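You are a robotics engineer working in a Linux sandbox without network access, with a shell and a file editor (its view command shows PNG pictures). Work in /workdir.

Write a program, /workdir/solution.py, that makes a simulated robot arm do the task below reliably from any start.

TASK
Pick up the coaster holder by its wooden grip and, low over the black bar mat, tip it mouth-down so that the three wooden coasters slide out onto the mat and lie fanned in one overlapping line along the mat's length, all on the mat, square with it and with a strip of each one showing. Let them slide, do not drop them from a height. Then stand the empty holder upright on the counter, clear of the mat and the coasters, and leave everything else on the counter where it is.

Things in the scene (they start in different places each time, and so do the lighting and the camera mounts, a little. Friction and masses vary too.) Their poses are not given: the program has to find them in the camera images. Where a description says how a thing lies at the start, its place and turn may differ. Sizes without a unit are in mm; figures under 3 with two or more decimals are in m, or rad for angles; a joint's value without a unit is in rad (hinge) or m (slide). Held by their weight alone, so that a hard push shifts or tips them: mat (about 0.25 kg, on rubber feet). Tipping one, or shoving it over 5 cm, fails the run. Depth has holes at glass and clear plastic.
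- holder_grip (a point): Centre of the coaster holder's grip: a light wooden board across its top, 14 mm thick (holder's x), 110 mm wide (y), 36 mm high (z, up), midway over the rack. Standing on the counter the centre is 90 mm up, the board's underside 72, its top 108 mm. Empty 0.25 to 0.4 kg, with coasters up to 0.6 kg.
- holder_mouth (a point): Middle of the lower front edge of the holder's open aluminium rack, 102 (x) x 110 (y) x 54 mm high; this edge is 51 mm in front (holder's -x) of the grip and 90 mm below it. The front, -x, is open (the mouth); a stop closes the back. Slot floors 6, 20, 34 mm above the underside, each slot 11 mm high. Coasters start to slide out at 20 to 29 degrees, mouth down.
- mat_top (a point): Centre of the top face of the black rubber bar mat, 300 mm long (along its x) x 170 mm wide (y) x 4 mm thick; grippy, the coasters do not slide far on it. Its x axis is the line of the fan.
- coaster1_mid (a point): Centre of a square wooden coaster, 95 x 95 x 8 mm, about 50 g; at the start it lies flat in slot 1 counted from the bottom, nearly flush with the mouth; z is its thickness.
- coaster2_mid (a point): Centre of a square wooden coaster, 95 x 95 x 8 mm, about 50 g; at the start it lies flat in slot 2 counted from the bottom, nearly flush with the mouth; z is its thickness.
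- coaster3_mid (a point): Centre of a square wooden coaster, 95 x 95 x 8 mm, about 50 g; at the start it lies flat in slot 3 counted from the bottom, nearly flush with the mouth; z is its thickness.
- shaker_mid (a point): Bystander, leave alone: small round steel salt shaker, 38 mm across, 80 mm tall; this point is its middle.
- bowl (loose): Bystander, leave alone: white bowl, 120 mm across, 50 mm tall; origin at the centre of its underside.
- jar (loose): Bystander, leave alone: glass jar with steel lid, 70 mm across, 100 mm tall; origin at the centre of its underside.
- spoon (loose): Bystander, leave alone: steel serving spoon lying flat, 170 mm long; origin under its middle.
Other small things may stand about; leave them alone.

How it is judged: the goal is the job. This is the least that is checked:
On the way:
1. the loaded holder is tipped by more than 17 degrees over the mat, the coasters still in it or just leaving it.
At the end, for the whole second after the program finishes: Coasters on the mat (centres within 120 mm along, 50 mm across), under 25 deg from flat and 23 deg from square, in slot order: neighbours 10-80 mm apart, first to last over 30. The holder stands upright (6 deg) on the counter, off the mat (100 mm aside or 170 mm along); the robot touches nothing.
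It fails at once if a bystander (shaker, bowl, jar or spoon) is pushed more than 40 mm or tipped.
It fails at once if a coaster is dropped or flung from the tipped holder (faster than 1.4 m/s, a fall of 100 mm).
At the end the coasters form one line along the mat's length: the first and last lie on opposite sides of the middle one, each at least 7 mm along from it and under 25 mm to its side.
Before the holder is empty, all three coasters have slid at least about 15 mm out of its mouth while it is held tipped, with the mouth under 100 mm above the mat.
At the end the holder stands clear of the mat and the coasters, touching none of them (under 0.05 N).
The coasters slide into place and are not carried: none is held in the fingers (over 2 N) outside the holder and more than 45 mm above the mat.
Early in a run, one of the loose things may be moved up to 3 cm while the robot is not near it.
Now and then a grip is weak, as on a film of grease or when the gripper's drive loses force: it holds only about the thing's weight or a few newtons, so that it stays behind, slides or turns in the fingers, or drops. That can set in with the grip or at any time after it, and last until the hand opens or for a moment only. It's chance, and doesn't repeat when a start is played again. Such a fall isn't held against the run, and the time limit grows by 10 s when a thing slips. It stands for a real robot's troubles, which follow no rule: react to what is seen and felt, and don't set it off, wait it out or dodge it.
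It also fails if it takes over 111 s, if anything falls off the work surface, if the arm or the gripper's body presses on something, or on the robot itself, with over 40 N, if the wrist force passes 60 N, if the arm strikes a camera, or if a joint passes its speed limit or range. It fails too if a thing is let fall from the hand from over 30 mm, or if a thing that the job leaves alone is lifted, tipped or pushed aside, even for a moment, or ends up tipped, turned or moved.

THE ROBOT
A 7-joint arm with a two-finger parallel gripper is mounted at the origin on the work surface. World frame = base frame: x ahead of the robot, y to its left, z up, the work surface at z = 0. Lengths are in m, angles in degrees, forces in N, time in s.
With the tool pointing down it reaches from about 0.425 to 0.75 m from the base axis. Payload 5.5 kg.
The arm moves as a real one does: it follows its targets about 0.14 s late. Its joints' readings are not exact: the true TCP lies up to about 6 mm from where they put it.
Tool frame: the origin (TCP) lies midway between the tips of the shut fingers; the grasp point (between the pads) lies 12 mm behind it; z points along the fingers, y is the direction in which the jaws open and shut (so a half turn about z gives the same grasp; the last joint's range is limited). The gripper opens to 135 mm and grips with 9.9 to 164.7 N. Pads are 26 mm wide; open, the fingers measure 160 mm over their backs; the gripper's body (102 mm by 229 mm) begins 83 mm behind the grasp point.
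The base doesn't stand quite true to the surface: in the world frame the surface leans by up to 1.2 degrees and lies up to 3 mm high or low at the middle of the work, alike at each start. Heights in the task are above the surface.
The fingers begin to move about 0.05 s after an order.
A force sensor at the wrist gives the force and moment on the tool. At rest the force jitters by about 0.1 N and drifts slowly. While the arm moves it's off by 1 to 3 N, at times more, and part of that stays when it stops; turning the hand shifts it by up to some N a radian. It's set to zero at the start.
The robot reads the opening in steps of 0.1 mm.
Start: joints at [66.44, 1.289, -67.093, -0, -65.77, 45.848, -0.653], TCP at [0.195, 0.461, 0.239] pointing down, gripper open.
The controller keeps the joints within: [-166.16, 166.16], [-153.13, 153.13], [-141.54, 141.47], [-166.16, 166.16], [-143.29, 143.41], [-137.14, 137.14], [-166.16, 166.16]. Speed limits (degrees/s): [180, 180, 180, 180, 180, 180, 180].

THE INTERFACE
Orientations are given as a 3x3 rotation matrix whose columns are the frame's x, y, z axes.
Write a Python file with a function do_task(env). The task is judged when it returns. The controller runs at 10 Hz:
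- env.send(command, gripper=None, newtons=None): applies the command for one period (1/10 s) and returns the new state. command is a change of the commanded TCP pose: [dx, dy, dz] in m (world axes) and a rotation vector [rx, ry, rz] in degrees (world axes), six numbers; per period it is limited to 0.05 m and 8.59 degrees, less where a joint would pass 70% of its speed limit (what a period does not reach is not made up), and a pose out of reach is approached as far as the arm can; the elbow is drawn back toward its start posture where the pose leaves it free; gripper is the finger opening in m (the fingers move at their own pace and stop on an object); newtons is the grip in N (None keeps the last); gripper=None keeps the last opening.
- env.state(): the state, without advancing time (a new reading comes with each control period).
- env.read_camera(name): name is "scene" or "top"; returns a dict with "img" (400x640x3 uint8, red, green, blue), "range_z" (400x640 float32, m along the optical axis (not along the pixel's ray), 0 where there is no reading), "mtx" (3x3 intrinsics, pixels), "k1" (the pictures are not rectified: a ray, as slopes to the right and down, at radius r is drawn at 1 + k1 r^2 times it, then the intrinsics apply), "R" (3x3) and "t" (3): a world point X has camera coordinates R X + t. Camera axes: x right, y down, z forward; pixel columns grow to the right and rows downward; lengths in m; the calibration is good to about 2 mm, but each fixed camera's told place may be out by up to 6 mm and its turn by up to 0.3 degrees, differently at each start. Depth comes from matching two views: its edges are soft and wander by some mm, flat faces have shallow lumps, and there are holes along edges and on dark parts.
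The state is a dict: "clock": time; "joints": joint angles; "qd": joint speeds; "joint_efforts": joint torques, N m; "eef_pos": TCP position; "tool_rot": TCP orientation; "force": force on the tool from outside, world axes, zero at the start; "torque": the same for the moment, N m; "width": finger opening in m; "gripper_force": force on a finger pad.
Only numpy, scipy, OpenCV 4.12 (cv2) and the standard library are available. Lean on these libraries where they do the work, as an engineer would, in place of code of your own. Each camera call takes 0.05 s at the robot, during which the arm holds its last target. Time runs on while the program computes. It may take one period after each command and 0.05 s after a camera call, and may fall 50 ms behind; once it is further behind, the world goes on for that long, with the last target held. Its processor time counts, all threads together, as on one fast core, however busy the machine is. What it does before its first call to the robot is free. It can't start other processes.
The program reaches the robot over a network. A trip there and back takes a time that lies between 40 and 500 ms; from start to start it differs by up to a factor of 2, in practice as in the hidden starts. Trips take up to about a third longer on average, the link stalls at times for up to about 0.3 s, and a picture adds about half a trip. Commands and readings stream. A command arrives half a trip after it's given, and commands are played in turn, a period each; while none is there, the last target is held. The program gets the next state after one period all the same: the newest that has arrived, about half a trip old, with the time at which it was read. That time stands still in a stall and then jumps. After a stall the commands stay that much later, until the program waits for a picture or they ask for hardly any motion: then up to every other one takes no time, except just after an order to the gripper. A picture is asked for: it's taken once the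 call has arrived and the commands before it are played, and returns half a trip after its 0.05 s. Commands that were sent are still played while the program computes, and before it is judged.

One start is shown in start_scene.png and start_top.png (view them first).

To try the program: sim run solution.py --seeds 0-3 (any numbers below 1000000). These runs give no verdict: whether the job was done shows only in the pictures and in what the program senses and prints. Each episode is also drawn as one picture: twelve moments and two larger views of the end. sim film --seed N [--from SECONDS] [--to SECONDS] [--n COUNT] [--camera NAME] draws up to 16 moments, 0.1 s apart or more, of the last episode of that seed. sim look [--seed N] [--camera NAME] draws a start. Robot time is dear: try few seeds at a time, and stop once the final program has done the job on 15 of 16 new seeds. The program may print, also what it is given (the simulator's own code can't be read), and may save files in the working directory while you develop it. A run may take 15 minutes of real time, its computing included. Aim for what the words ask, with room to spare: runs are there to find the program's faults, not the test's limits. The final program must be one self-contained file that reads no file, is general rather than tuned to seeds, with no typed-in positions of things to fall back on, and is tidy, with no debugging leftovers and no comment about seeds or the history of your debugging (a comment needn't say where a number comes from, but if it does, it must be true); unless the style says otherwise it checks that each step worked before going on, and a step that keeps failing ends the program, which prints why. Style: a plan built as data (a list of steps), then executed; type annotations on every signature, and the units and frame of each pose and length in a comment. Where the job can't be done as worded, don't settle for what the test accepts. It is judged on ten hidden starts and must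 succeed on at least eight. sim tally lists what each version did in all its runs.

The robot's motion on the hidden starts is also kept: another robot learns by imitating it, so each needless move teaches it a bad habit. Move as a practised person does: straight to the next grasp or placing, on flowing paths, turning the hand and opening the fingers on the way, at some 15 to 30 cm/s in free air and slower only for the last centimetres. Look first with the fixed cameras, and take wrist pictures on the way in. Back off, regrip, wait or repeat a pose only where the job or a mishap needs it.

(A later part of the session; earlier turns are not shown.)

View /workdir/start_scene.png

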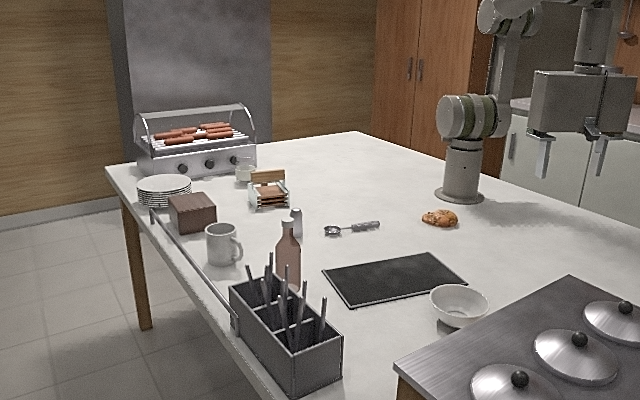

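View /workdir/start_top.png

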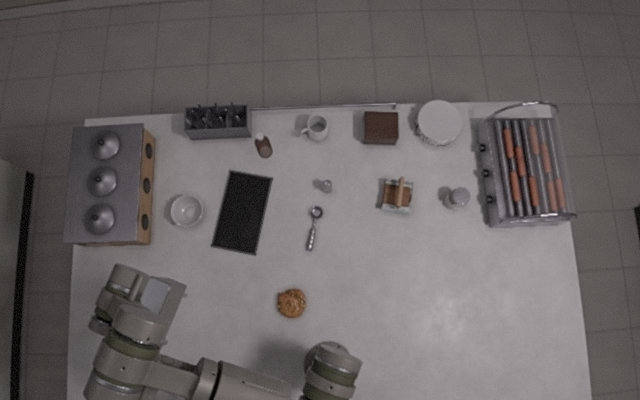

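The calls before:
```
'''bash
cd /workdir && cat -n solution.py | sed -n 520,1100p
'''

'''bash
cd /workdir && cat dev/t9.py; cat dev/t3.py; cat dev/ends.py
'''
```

```text
   520	    points = np.vstack([points, view.eye - rays * view.eye[2] / rays[:, 2:] + [0, 0, GLASS_HEIGHT]])
   521	    on_mat = (abs((points - mat[:3]) @ rotation(mat)) < [*MAT_SIZE / 2 + 0.01, 0.02]).all(1)
   522	    on_holder = np.linalg.norm(points[:, :2] - holder[:2], axis=1) < RACK_RADIUS + 0.025
   523	    points = points[(points[:, 0] > 0.15) & (abs(points[:, 1]) < 0.7) & ~on_mat & ~on_holder]
   524	    points = points[np.argsort(-points[:, 2])]
   525	    cells = np.round(points[:, :2] / 0.01) @ [1000, 1]
   526	    return points[np.unique(cells, return_index=True)[1]].astype(float)
   527	
   528	
   529	def judge_fan(view: View, mat: Array) -> tuple[bool, str]:
   530	    """Whether the coasters lie fanned on the mat (a pose) in a view from above, and how they lie."""
   531	    cell = 0.002  # m
   532	    places = grid(np.arange(-0.19, 0.19, cell), np.arange(-0.12, 0.12, cell))   # m, mat frame
   533	    xy = mat[:2] + places @ rotation(mat)[:2, :2].T
   534	    glow = view.sample(view.warmth * view.brightness, xy, 0.02) / view.counter_brightness
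   535	    wood = (glow > max(0.025, 0.5 * np.percentile(glow, 90))).astype(np.uint8)
   536	    blobs, _ = ndimage.label(cv2.morphologyEx(wood, cv2.MORPH_OPEN, np.ones((7, 7))))
   537	    middle = (abs(places) < [0.09, 0.04]).all(-1)
   538	    if not blobs[middle].any():
   539	        shade = view.sample(view.brightness, xy, MAT_TOP)[middle] / view.counter_brightness
   540	        return False, BARE_MAT if np.mean(shade < 0.7) > 0.95 else "the coasters are not to be seen"
   541	    fan = places[blobs == 1 + np.argmax(np.bincount(blobs[middle])[1:])]
   542	    length, width = np.ptp(fan, axis=0) + cell
   543	    margin = (MAT_SIZE / 2 - abs(fan).max(0)).min()
   544	    good = margin >= 0 and 0.03 < length - COASTER < 0.15 and width < COASTER + 0.03
   545	    return good, (f"the coasters cover {length * 1000:.0f} x {width * 1000:.0f} mm, "
   546	                  f"{margin * 1000:.0f} mm inside the mat's edge")
   547	
   548	
   549	# ---------------------------------------------------------------------------- planning
   550	
   551	@dataclass(frozen=True)
   552	class Leg:
   553	    """A straight piece of a path."""
   554	    hand: Array                     # hand pose at its end
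   555	    speed: float = FREE_SPEED       # m/s
   556	    rate: float = TURN_RATE         # rad/s
   557	    at_least: float = 0.0           # s
   558	
   559	
   560	def timed_path(start: Array, legs: list[Leg]) -> list[Array]:
   561	    """Hand poses, one a period, along the legs from the start pose."""
   562	    poses, times = [start], [0.0]
   563	    for leg in legs:
   564	        change = leg.hand - poses[-1]
   565	        times.append(times[-1] + max(np.linalg.norm(change[:3]) / leg.speed,
   566	                                     np.linalg.norm(change[3:]) / leg.rate, leg.at_least, 1e-3))
   567	        poses.append(leg.hand)
   568	    ticks = np.linspace(0, times[-1], int(np.ceil(times[-1] / PERIOD)) + 1)[1:]
   569	    return list(np.column_stack([np.interp(ticks, times, values) for values in np.transpose(poses)]))
   570	
   571	
   572	def travel(start: Array, goal: Array, obstacles: Array, hang: float, floor: float) -> list[Leg]:
   573	    """Legs between two hand poses, arching no higher than the things on the way demand.
   574	
   575	    hang: how far (m) the load hangs below the TCP. floor: the least height of the TCP (m, counter
   576	    frame) before it moves sideways.
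   577	    """
   578	    share = np.linspace(0, 1, 25)
   579	    poses = start + share[:, None] * (goal - start)
   580	    radius = np.linalg.norm(poses[:, :2], axis=1)
   581	    inner = min(INNER_REACH, radius[0], radius[-1])
   582	    bow = max(0.0, inner - radius.min()) * np.sin(np.pi * share) * 1.1
   583	    poses[:, :2] *= (1 + bow / radius)[:, None]
   584	    gap = np.linalg.norm(poses[:, None, :2] - obstacles[:, :2], axis=2)
   585	    tops = obstacles[:, 2] + CLEAR_ABOVE
   586	    under_load = np.where(gap < RACK_RADIUS + CLEAR_ASIDE, tops + hang, 0).max(1, initial=0)
   587	    under_body = np.where(gap < 0.125 + CLEAR_ASIDE, tops - BODY_BOX[0, 2], 0).max(1, initial=0)
   588	    height = np.max([under_load, under_body, poses[:, 2]], axis=0)
   589	    height[0] = max(height[0], floor)
   590	    outline = np.vstack([np.column_stack([share, height]), [[0, -1], [1, -1]]])
   591	    arch = np.sort(ConvexHull(outline).vertices)[:-2]
   592	    poses[:, 2] = np.interp(share, share[arch], height[arch])
   593	    return [Leg(poses[0], NEAR_SPEED), *map(Leg, poses[1:]), Leg(goal, NEAR_SPEED)]
   594	
   595	
   596	def tipped(site: Array, back: float, up: float, tilt: float) -> Array:
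   597	    """Holder pose, tipped mouth-down by tilt (rad), with its mouth back and up (m) from a site.
   598	
   599	    A site is a level pose on a surface, with the holder's yaw.
   600	    """
   601	    pose = np.array([*site[:2] + back * heading(site[3]), site[2] + up, site[3], -tilt, 0.0])
   602	    pose[:3] -= rotation(pose) @ MOUTH
   603	    return pose
   604	
   605	
   606	def mouth_site(holder: Array, z: float) -> Array:
   607	    """The site at the height z (m, counter frame) under the mouth of a holder pose."""
   608	    return upright(holder[:3] + rotation(holder) @ MOUTH, z, holder[3])
   609	
   610	
   611	def pour_legs(site: Array, hold: Hold, hand_yaw: float, drawn: float = 0.0) -> list[Leg]:
   612	    """Legs that tip the holder at a site and draw it off the fan, but for the first `drawn` (m)."""
   613	    back, up, tilt, _ = TIPPING[-1]
   614	    front = back - up / np.tan(tilt) - FIRST_FLOOR / np.sin(tilt)   # of the lowest coaster
   615	    drawing = [(front + out * np.cos(tilt) + FIRST_FLOOR * np.sin(tilt),
   616	                out * np.sin(tilt) - FIRST_FLOOR * np.cos(tilt), tilt, 0.0) for out, tilt in DRAW_OFF]
   617	    return [Leg(hold.hand(tipped(site, back, up, tilt), hand_yaw), DRAW_SPEED, TIP_RATE, time)
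   618	            for back, up, tilt, time in (*TIPPING, *drawing) if back >= drawn]
   619	
   620	
   621	def clearance(hands: Array, obstacles: Array) -> float:
   622	    """Least distance (m) from the gripper's body and the held rack to the obstacles."""
   623	    near = obstacles[np.linalg.norm(obstacles[:, :2] - hands[0, :2], axis=1) < 0.35]
   624	    columns = np.vstack([near * [1, 1, part] for part in (1.0, 0.6, 0.25)])
   625	    local = (columns - hands[:, None, :3]) @ rotation(hands)
   626	    return min(np.linalg.norm(local - np.clip(local, *box), axis=2).min(initial=1.0)
   627	               for box in (BODY_BOX, RACK_BOX))
   628	
   629	
   630	def arm_pose(joints: Array) -> tuple[Array, Array, Array]:
   631	    """TCP position (m), tool axes and Jacobian in the world frame for joint angles (rad)."""
   632	    position, axes, origins, pivots = np.zeros(3), np.eye(3), [], []
   633	    turns = Rotation.from_rotvec(JOINT_AXES * joints[:, None]).as_matrix()
   634	    for turn, axis, link in zip(turns, JOINT_AXES, LINKS):
   635	        origins.append(position)
   636	        pivots.append(axes @ axis)
   637	        axes = axes @ turn
   638	        position = position + axes @ link
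   639	    return position, axes, np.hstack([np.cross(pivots, position - origins), pivots]).T
   640	
   641	
   642	def reachable(hands: Array, plane: Plane, rest: Array) -> bool:
   643	    """Whether the arm can pass through these hand poses, starting from its rest posture (rad)."""
   644	    joints = rest.copy()
   645	    joints[0] = np.arctan2(hands[0, 1], hands[0, 0])
   646	    joints[6] = joints[0] + np.pi / 2 - hands[0, 3]
   647	    for hand in hands:
   648	        goal, goal_axes = plane.tool(hand)
   649	        for _ in range(8):
   650	            position, axes, jacobian = arm_pose(joints)
   651	            error = np.append(goal - position, Rotation.from_matrix(goal_axes @ axes.T).as_rotvec())
   652	            if np.linalg.norm(error) < 0.004:
   653	                break
   654	            joints += jacobian.T @ np.linalg.solve(jacobian @ jacobian.T + 1e-4 * np.eye(6), error)
   655	        else:
   656	            return False
   657	        if (joints < JOINT_LOW).any() or (joints > JOINT_HIGH).any():
   658	            return False
   659	    return True
   660	
   661	
   662	@dataclass(frozen=True)
   663	class Pour:
   664	    """Where and which way round to tip the holder."""
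   665	    shift: float        # m from the mat's centre to the middle of the fan, the way the mouth faces
   666	    turn: float         # rad from the mat's yaw to the holder's: 0 or pi
   667	    hand_yaw: float     # rad, counter frame
   668	    cost: float         # rad of turning, plus penalties
   669	
   670	    def site(self, mat: Array) -> Array:
   671	        """The site of the mouth for a mat pose."""
   672	        yaw = mat[3] + self.turn
   673	        return upright(mat[:2] + (FAN_LEAD - self.shift) * heading(yaw), mat[2], yaw)
   674	
   675	
   676	def choose_pour(hand_yaw: float, hold: Hold, mat: Array, obstacles: Array, plane: Plane,
   677	                rest: Array) -> Pour | None:
   678	    """The pour that is in reach and clear of things, nearest the mat's middle, with least turning."""
   679	    options = []
   680	    for end_yaw in (mat[3], mat[3] + np.pi):
   681	        turn = 0.0 if np.cos(end_yaw - mat[3]) * hold.axes[0, 0] > 0 else np.pi
   682	        for shift in (-0.04, -0.03, -0.015, 0.0, 0.015, 0.03, 0.045, 0.06):  # m
   683	            options.append(Pour(shift, turn, end_yaw, abs(end_yaw - hand_yaw) + 900 * shift ** 2))
   684	    best = None
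   685	    for option in sorted(options, key=lambda pour: pour.cost):
   686	        if best is not None and best.cost <= option.cost:
   687	            break
   688	        hands = np.array([leg.hand for leg in pour_legs(option.site(mat), hold, option.hand_yaw)])
   689	        room = clearance(hands, obstacles)
   690	        cost = option.cost + 7000 * max(0.0, POUR_ROOM - room) ** 2
   691	        if room > 0.008 and (best is None or cost < best.cost) and reachable(hands, plane, rest):
   692	            best = Pour(option.shift, option.turn, option.hand_yaw, cost)
   693	    return best
   694	
   695	
   696	# ---------------------------------------------------------------------------- moving
   697	
   698	class Arm:
   699	    """Streams hand poses to the robot and watches the grip and the wrist force meanwhile."""
   700	
   701	    def __init__(self, env: Any, plane: Plane) -> None:
   702	        self.env, self.plane = env, plane
   703	        self.rest = self.state["joints"] * DEG      # rad
   704	        self.hand = self.measured()                 # the pose last commanded
   705	        self.course = deque([self.hand] * len(BLEND), len(BLEND))   # latest poses before rounding
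   706	        self.lifts = deque([0.0], 15)               # N, latest upward forces on the tool
   707	        self.order: tuple[float | None, float | None] = (None, None)    # m, N: for the next command
   708	
   709	    @property
   710	    def state(self) -> dict[str, Any]:
   711	        """The newest reading."""
   712	        return self.env.state()
   713	
   714	    def measured(self) -> Array:
   715	        """The hand pose last read."""
   716	        state = self.state
   717	        joints = state["joints"] * DEG
   718	        return make_pose((state["eef_pos"] - self.plane.origin) @ self.plane.axes,
   719	                         self.plane.axes.T @ state["tool_rot"] @ TOOL_IN_HAND.T,
   720	                         joints[0] + np.pi / 2 - joints[6])
   721	
   722	    def fingers(self, opening: float, newtons: float | None = None) -> None:
   723	        """Order a finger opening (m), and a new grip (N) if given, with the next command."""
   724	        self.order = (opening, newtons)
   725	
   726	    def step(self, toward: Array) -> None:
   727	        """Extend the course by a hand pose and command the rounded course for one period."""
   728	        self.course.append(toward)
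   729	        hand = BLEND @ self.course
   730	        (position, axes), (goal, goal_axes) = self.plane.tool(self.hand), self.plane.tool(hand)
   731	        turn = Rotation.from_matrix(goal_axes @ axes.T).as_rotvec(degrees=True)
   732	        self.lifts.append(self.env.send([*(goal - position), *turn], *self.order)["force"][2])
   733	        self.hand, self.order = hand, (None, None)
   734	
   735	    def follow(self, legs: list[Leg], *watches: Callable[[], None], flow_on: bool = False,
   736	               until: Callable[[], bool] = lambda: False) -> None:
   737	        """Move along the legs, calling the watches each period; stop short once until() holds.
   738	
   739	        With flow_on the hand is left moving, for the next legs to blend into these.
   740	        """
   741	        path = timed_path(self.course[-1], legs)
   742	        for pose in path if flow_on else path + path[-1:] * (len(BLEND) - 1):
   743	            self.step(pose)
   744	            if until():
   745	                self.halt()
   746	                return
   747	            for watch in watches:
   748	                watch()
   749	
   750	    def halt(self) -> None:
   751	        """Drop what is left of the course."""
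   752	        self.course.extend([self.hand] * len(BLEND))
   753	
   754	    def pause(self, periods: int) -> None:
   755	        """Add nothing to the course for some periods."""
   756	        for _ in range(periods):
   757	            self.step(self.course[-1])
   758	
   759	    def wait(self, done: Callable[[], bool], timeout: float) -> bool:
   760	        """Hold still until done() holds, or for the timeout (s); return whether it does."""
   761	        for _ in range(round(timeout / PERIOD)):
   762	            if done():
   763	                return True
   764	            self.pause(1)
   765	        return done()
   766	
   767	    def arrived(self) -> bool:
   768	        """Whether the hand is at rest at its commanded pose."""
   769	        near = np.linalg.norm((self.measured() - self.hand)[:3]) < 0.004    # m
   770	        return near and abs(self.state["qd"]).max() < 0.6                   # deg/s
   771	
   772	    def has_board(self) -> bool:
   773	        """Whether the fingers are on the board."""
   774	        state = self.state
   775	        return -0.004 < state["width"] - BOARD_THICKNESS < 0.015 and state["gripper_force"] > 0.1
   776	
   777	    def grips_firmly(self) -> bool:
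   778	        """Whether the fingers lie flat on the board and press it."""
   779	        state = self.state
   780	        return abs(state["width"] - BOARD_THICKNESS) < 0.003 and state["gripper_force"] > GRIP / 2
   781	
   782	    def watch_force(self) -> None:
   783	        """Raise a Mishap if the hand is pressing on something."""
   784	        if np.linalg.norm(self.state["force"]) > BUMP_FORCE:
   785	            raise Mishap("the hand met something")
< truncated lines 267-317 >
...ew) -> None:
   837	        """Follow the mat, which may have been moved, in a view from the top camera."""
   838	        mat = fit_mat(top, upright(self.mat - self.scene_bias, MAT_TOP, self.mat[3]))
   839	        if mat is not None:
   840	            self.mat = mat + self.scene_bias
   841	
   842	    def mat_gap(self, holder: Array) -> float:
   843	        """Distance (m) from the mat's outline to the middle of a holder pose; 0 over the mat."""
   844	        local = ((holder[:3] - self.mat[:3]) @ rotation(self.mat))[:2]
   845	        return float(np.linalg.norm(np.maximum(abs(local) - MAT_SIZE / 2, 0)))
   846	
   847	    def mouth_is_opposite(self, votes: float) -> bool:
   848	        """Weigh in new votes; return whether the mouth is on the other side after all."""
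   849	        total = self.votes + votes
   850	        self.votes = abs(total) / 2
   851	        return total < 0
   852	
   853	    def turn_hold_round(self) -> None:
   854	        """Exchange mouth and back in the hold."""
   855	        self.hold = Hold(self.hold.origin, self.hold.axes * [-1, -1, 1])
   856	
   857	    def track_holder(self) -> None:
   858	        """Note where the holder is while the fingers have it."""
   859	        if self.arm.has_board():
   860	            self.holder = self.hold.holder(self.arm.measured())
   861	
   862	    def touches(self) -> bool:
   863	        """Whether something bears the holder."""
   864	        return self.arm.state["force"][2] > self.hanging + TOUCH_FORCE
   865	
   866	    def lower(self, holder: Array) -> None:
   867	        """Bring the holder down from above to a standing pose, or until it touches."""
   868	        arm = self.arm
   869	        goal = self.hold.hand(holder, arm.hand[3])
   870	        self.hanging = float(np.median(arm.lifts))
   871	        arm.fingers(0.0, LIGHT_GRIP)
   872	        legs = [Leg(raised(goal, 0.008), NEAR_SPEED, TIP_RATE), Leg(raised(goal, -0.0006), FINE_SPEED)]
   873	        arm.follow(legs, self.track_holder, arm.watch_board,
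   874	                   until=lambda: arm.lifts[-1] > self.hanging + 2 * TOUCH_FORCE)
   875	
   876	    def survey(self) -> None:
   877	        """Find the counter, the mat, the holder and everything else with both cameras."""
   878	        top, scene = self.look("top"), self.look("scene")
   879	        self.arm = Arm(self.env, Plane.of((top.counter_fit + scene.counter_fit) / 2))
   880	        mat = fit_mat(top, find_mat(top))
   881	        if mat is None:
   882	            raise Mishap("the mat's outline is not clear")
   883	        above = sight_holder(top, find_holder(top), True, 0.015)
   884	        try:
   885	            aside = sight_holder(scene, above.pose, True, 0.04)
   886	        except Mishap:
   887	            aside = None
   888	        if aside is None or np.linalg.norm((aside.pose - above.pose)[:2]) > 0.025:
   889	            aside = Sighting(above.pose, above.ranged, 0.0)     # hidden from the side
   890	        self.scene_bias = np.pad(aside.pose[:2] - above.pose[:2], (0, 4)) / 2
   891	        self.mat = mat + self.scene_bias
   892	        self.obstacles = find_obstacles(top, above.pose, mat) + self.scene_bias[:3]
   893	        holder, votes = (above.pose + aside.pose) / 2, aside.votes + above.votes / 2
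   894	        self.holder = self.home = holder if votes > 0 else turned_round(holder)
   895	        self.votes = abs(votes)
   896	
   897	    def approach(self) -> None:
   898	        """Fly to above the grip, with the hand turned the way that suits the pour."""
   899	        arm, options = self.arm, []
   900	        neutral = np.arctan2(self.holder[1], self.holder[0]) + np.pi / 2   # hand yaw at joint 7 = 0
   901	        for yaw in nearest_angle(self.holder[3], neutral, np.pi) + np.array([0, -np.pi, np.pi]):
   902	            if abs(yaw - neutral) > JOINT_HIGH[6] - 8 * DEG:
   903	                continue
   904	            turning = 0.5 * abs(yaw - arm.hand[3])
   905	            if self.site is not None:
   906	                options.append((turning, yaw))
   907	            elif (pour := self.plan_pour(yaw, Hold.nominal(yaw, self.holder[3]))) is not None:
   908	                options.append((turning + pour.cost, yaw))
   909	        if not options:
   910	            raise Hopeless("there is no room or reach to tip the holder over the mat")
   911	        self.grasp_yaw = min(options)[1]
   912	        hover = upright(self.holder, self.holder[2] + HOVER_HEIGHT, self.grasp_yaw)
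   913	        arm.fingers(OPENING)
   914	        arm.follow(travel(arm.hand, hover, self.obstacles, 0.0, 0.0), arm.watch_force)
   915	
   916	    def aim(self) -> None:
   917	        """Look again from close by, since the holder may have been moved."""
   918	        self.backdrop = self.look("scene")
   919	        seen = sight_holder(self.backdrop, self.holder + self.scene_bias, True, 0.05)
   920	        self.holder = self.home = seen.pose - self.scene_bias
   921	        if self.mouth_is_opposite(seen.votes):
   922	            self.holder = turned_round(self.holder)
   923	
   924	    def grasp(self) -> None:
   925	        """Come down astride the board and shut the fingers on it."""
   926	        arm = self.arm
   927	        yaw = nearest_angle(self.holder[3], self.grasp_yaw, np.pi)
   928	        self.hold = Hold.nominal(yaw, self.holder[3])
   929	        goal = self.hold.hand(self.holder, yaw)
   930	        arm.follow([Leg(raised(goal, 0.05), NEAR_SPEED), Leg(goal, NEAR_SPEED)], arm.watch_force,
   931	                   flow_on=True)
   932	        arm.pause(3)
   933	        arm.fingers(0.0, GRIP)
   934	        arm.pause(3)
   935	        if self.site is None:
   936	            self.update_mat(self.look("top"))       # while the fingers shut
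   937	        if not arm.wait(arm.grips_firmly, 1.5):
   938	            raise Mishap("the fingers did not get a firm hold of the board")
   939	
   940	    def carry(self) -> None:
   941	        """Lift the holder and bring it, turning, to just above the mat."""
   942	        arm = self.arm
   943	        pour = self.plan_pour(arm.hand[3], self.hold)
   944	        if pour is None:
   945	            raise Mishap("the holder cannot be tipped in this hold")
   946	        self.pour = pour
   947	        goal = self.hold.hand(tipped(pour.site(self.mat), 0.0, CHECK_HEIGHT, 0.0), pour.hand_yaw)
   948	        arm.fingers(0.0, GRIP)
   949	        arm.follow(travel(arm.hand, goal, self.obstacles, GRASP_HEIGHT, GRASP_HEIGHT + 0.05),
   950	                   self.track_holder, arm.watch_board, arm.watch_force)
   951	
   952	    def inspect(self) -> None:
   953	        """See how the holder hangs in the fingers, and where the mat lies under it."""
   954	        self.arm.pause(3)       # for the arm to catch up with its target
   955	        view = self.look("scene")
   956	        self.arm.watch_grip()
   957	        self.track_holder()
   958	        expected = self.holder + self.scene_bias
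   959	        try:
   960	            seen = sight_holder(view, expected, True, 0.035, self.backdrop)
   961	        except Mishap:      # hidden, but the fingers have it: go by the arm's readings
   962	            seen = Sighting(expected, expected, 0.0)
   963	        error = seen.ranged - expected
   964	        # The same sight after a fresh grasp is the camera's error, not another slip.
   965	        self.slid = not self.slid and (error[2] < -SLIP_SAG or abs(error[5]) > SLIP_ROLL)
   966	        if self.slid:
   967	            raise Mishap("the holder has slid in the fingers")
   968	        mat = fit_mat(view, upright(self.mat + self.scene_bias, MAT_TOP, self.mat[3]))
   969	        moved = mat is not None and np.linalg.norm((mat - self.scene_bias - self.mat)[:2]) > 0.012
   970	        if moved:
   971	            self.mat = mat - self.scene_bias
   972	        if self.mouth_is_opposite(seen.votes):
   973	            self.turn_hold_round()
   974	            self.carry()
   975	            error[:2] = 0.0
   976	        elif moved:
   977	            pour = self.plan_pour(self.arm.hand[3], self.hold)
   978	            if pour is not None and pour.turn == self.pour.turn:
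   979	                self.pour = pour
   980	            else:
   981	                self.carry()
   982	        self.miss = np.clip(error, -MAX_MISS, MAX_MISS)
   983	
   984	    def tip(self) -> None:
   985	        """Tip the coasters out and draw the rack off them; after a mishap, go on from where it is."""
   986	        arm, lift, drawn = self.arm, [], 0.0
   987	        if self.site is None:
   988	            self.site = self.pour.site(self.mat) - self.miss
   989	        else:
   990	            self.site[2] = MAT_TOP
   991	            lift = [Leg(raised(arm.hand, 0.008), FINE_SPEED)]
   992	            drawn = (mouth_site(self.holder, 0.0) - self.site)[:2] @ heading(self.site[3]) - 0.012
   993	        arm.follow(lift + pour_legs(self.site, self.hold, arm.hand[3], drawn),
   994	                   self.track_holder, arm.watch_grip, arm.watch_force, flow_on=True)
   995	        self.loaded = False
   996	
   997	    def bring_back(self) -> None:
   998	        """Carry the holder to where it came from and lower it onto the counter."""
   999	        arm = self.arm
  1000	        start = arm.course[-1]
  1001	        # The rack is nearly square: any quarter turn fits the place it left, if the gripper does.
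  1002	        yaws = nearest_angle(self.home[3], start[3], np.pi / 2) + np.arange(-2, 3) * np.pi / 2
  1003	        half_turn = np.arccos(self.hold.axes[0, 0])     # from the hand's yaw to the holder's
  1004	        for yaw in sorted(yaws, key=lambda yaw: abs(yaw - start[3])):
  1005	            goal = self.hold.hand(upright(self.home, 0.0, yaw + half_turn), yaw)
  1006	            as_it_stood = abs(np.cos(yaw - self.home[3])) > 0.5
  1007	            if ((as_it_stood or clearance(goal[None], self.obstacles) > CLEAR_ASIDE)
  1008	                    and reachable(goal[None], arm.plane, arm.rest)):
  1009	                break
  1010	        else:
  1011	            raise Hopeless("the holder's place is out of reach")
  1012	        legs = travel(start, raised(goal, 0.04), self.obstacles, GRASP_HEIGHT, GRASP_HEIGHT + 0.065)
  1013	        arm.follow(legs, self.track_holder, arm.watch_board, arm.watch_force, flow_on=True)
  1014	        self.lower(self.hold.holder(goal))
  1015	
  1016	    def check_fan(self) -> None:
  1017	        """Look at the coasters. If none came out, the holder was tipped toward its back."""
  1018	        view = self.look("top")
  1019	        self.update_mat(view)
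  1020	        self.fanned, self.fan = judge_fan(view, self.mat - self.scene_bias)
  1021	        if self.fan == BARE_MAT:
  1022	            self.turn_hold_round()
  1023	            self.site, self.loaded, self.parked, self.votes = None, True, False, SURE_VOTES
  1024	            raise Mishap(self.fan)
  1025	
  1026	    def settle(self) -> None:
  1027	        """Feel that the holder is borne, edging down until it is or until it must be."""
  1028	        arm = self.arm
  1029	        for _ in range(6):      # a weak grip slides down the board and passes on little force
  1030	            arm.wait(lambda: self.touches() or arm.arrived(), 1.5)
  1031	            arm.watch_board()
  1032	            if self.touches():
  1033	                return
  1034	            arm.follow([Leg(raised(arm.hand, -0.0015), FINE_SPEED)], until=self.touches)
  1035	
  1036	    def release(self) -> None:
  1037	        """Open the fingers and rise clear of the board."""
  1038	        arm = self.arm
  1039	        arm.fingers(OPENING)
  1040	        arm.pause(2)
  1041	        arm.follow([Leg(raised(arm.hand, max(0.01, HOVER_HEIGHT + MAT_TOP - arm.hand[2])), NEAR_SPEED)])
  1042	        if not arm.wait(lambda: arm.state["width"] > OPENING - 0.01, 1.5):
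  1043	            raise Mishap("the fingers did not open")
  1044	
  1045	    def put_down(self) -> None:
  1046	        """After a mishap, stand the holder down if the fingers still have it."""
  1047	        arm = self.arm
  1048	        arm.wait(arm.arrived, 0.8)
  1049	        if not arm.has_board():
  1050	            return
  1051	        held = self.hold.holder(arm.hand)
  1052	        if self.mat_gap(held) == 0:
  1053	            standing = tipped(mouth_site(held, MAT_TOP), 0.0, 0.0, 0.0)
  1054	            level = self.hold.hand(raised(standing, 0.018), arm.hand[3])
  1055	            arm.fingers(0.0, LIGHT_GRIP)
  1056	            arm.follow([Leg(level, NEAR_SPEED, TIP_RATE)], self.track_holder, arm.watch_board,
  1057	                       arm.watch_force, flow_on=True)
  1058	            self.lower(standing)
  1059	        elif held[2] > 0.01:
  1060	            self.bring_back()
  1061	        else:
  1062	            return
  1063	        self.settle()
  1064	
  1065	    def relocate(self) -> None:
  1066	        """Find where the holder stands now; from above if it is hidden from the side."""
  1067	        def sight(view: View) -> Sighting:
  1068	            guess = find_holder(view)
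  1069	            guess[3] = nearest_angle(guess[3], self.holder[3], np.pi)
  1070	            return sight_holder(view, guess, self.site is None, 0.025)
  1071	
  1072	        arm = self.arm
  1073	        try:
  1074	            seen, bias = sight(self.look("scene")), self.scene_bias
  1075	        except Mishap:
  1076	            azimuth = np.arctan2(self.holder[1], self.holder[0])
  1077	            swing = -np.copysign(45 * DEG, azimuth)
  1078	            aside = upright(0.5 * heading(azimuth + swing), 0.22, arm.hand[3] + swing)
  1079	            arm.follow(travel(arm.hand, aside, self.obstacles, 0.0, 0.0), arm.watch_force)
  1080	            seen, bias = sight(self.look("top")), -self.scene_bias
  1081	        self.holder = seen.ranged - bias
  1082	        surface = MAT_TOP if self.mat_gap(self.holder) == 0 else 0.0
  1083	        propped = self.holder[2] > surface + 0.005
  1084	        self.holder[2] = min(self.holder[2], 0.02) if propped else surface
  1085	        if self.site is None and self.mouth_is_opposite(seen.votes):
  1086	            self.holder = turned_round(self.holder)
  1087	        nearest = np.linalg.norm(self.obstacles[:, :2] - self.holder[:2], axis=1).min(initial=1.0)
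  1088	        at_home = np.linalg.norm(self.holder[:2] - self.home[:2]) < 0.02
  1089	        in_the_open = not propped and nearest > 0.14 and self.mat_gap(self.holder) > RACK_RADIUS + 0.02
  1090	        self.parked = not self.loaded and (at_home or in_the_open)
  1091	
  1092	    def check_holder(self) -> None:
  1093	        """See that the holder stands upright and clear."""
  1094	        self.relocate()
  1095	        if not self.parked:
  1096	            raise Mishap("the holder does not stand clear")
  1097	
  1098	
  1099	# ---------------------------------------------------------------------------- the plan
  1100
```

```text
import sys; sys.path.insert(0,'/workdir')
from common import load
from solution import *
np.set_printoptions(precision=0,suppress=True,linewidth=220)
g=load(34)
class Env:
    def state(s): return g['s']
    def read_camera(s,n): return g[n][0]
U=np.array([1e3,1e3,1e3,57.3,57.3,57.3]);j=Job(Env());j.survey();print(j.holder*U,j.mat*U)
for turn in(0,np.pi):
  for hy in (j.mat[3],j.mat[3]+np.pi):
    h=Hold.nominal(hy,j.mat[3]+turn)
    for sh in(-.04,0,.03,.06):
        H=np.array([l.hand for l in pour_legs(Pour(sh,turn,hy,0).site(j.mat),h,hy)]); print(round(turn),round(hy),sh,np.array([clearance(k[None],j.obstacles) for k in H])*1e3,reachable(H,j.arm.plane,j.arm.rest))
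top=j.look('top');im=cv2.resize(top.image[...,::-1],None,fx=3,fy=3,interpolation=2)
for P,(u,v) in zip(j.obstacles,(top.project(j.obstacles*[1,1,0])*3+1).astype(int)): cv2.circle(im,(u,v),1,(0,int(min(255,P[2]*1500)),255),-1)
cv2.imwrite('/workdir/pics/z1.png',np.hstack([im[250:1050,400:1500],cv2.resize(g['scene'][0]['img'][:,100:500,::-1],(800,800))]))
import sys; sys.path.insert(0,'/workdir')
from common import load
from solution import *
import solution as S, time
np.set_printoptions(precision=0,suppress=True,linewidth=220)
class Env:
    def __init__(s,g): s.g=g
    def state(s): return s.g['s']
    def read_camera(s,n): return s.g[n][0]
    def send(s,*a): return s.g['s']
U=np.array([1e3,1e3,1e3,57.3,57.3,57.3]); tiles=[]
for i in range(34):
    g=load(i); j=Job(Env(g)); j.survey()
    j.arm.follow=lambda *a,**k:None; j.approach(); h=Hold.nominal(j.grasp_yaw,j.holder[3])
    p=j.plan_pour(j.grasp_yaw,h); top=j.look('top'); H=np.array([l.hand for l in pour_legs(p.site(j.mat),h,p.hand_yaw)])
    g0=h.hand(j.holder,j.grasp_yaw); T=travel(g0,h.hand(tipped(p.site(j.mat),0,.032,0),p.hand_yaw),j.obstacles,.076,.126); T=np.array([l.hand for l in T])
    print(i,(j.holder*U)[[0,1,3]],'v %.0f'%j.votes,'mat',(j.mat*U)[[0,1,3]],'pour',p.shift,round(p.turn),'turn %.0f room %.0f grasp room %.0f'%((p.hand_yaw-j.grasp_yaw)/DEG,clearance(H,j.obstacles)*1e3,clearance(g0[None],j.obstacles)*1e3),'carry h %.0f'%(T[:,2].max()*1e3-76),reachable(T,j.arm.plane,j.arm.rest),reachable(g0[None],j.arm.plane,j.arm.rest))
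    im=top.image[...,::-1].copy()
    for P,(u,v) in zip(j.obstacles,top.project(j.obstacles*[1,1,0]).astype(int)): cv2.circle(im,(u,v),0,(0,int(min(255,P[2]*1500)),255),-1)
    for u,v in top.project(np.vstack([T,H])[:,:3]*[1,1,0]).astype(int): cv2.circle(im,(u,v),1,(0,255,0),-1)
    tiles.append(im[80:360,80:560])
cv2.imwrite('/workdir/pics/z1.png',np.vstack([np.hstack(tiles[k:k+4]) for k in (18,22,26,30)]))
import cv2,numpy as np,sys,glob,re
T=[]
for s in sys.argv[1:]:
    f=max(glob.glob(f'/workdir/pics/film_*_{s}.png'),key=lambda p:int(p.split('_')[1])); im=cv2.imread(f)
    a=cv2.resize(im[800:1010,140:460],(480,315),interpolation=4); b=cv2.resize(im[820:1030,760:1080],(480,315),interpolation=4); t=np.hstack([a,b]); cv2.putText(t,s,(5,25),0,.9,(0,0,255),2); T.append(t)
cv2.imwrite('/workdir/pics/ends.png',np.vstack([np.hstack(T[k:k+2]) for k in range(0,len(T),2)]))
```

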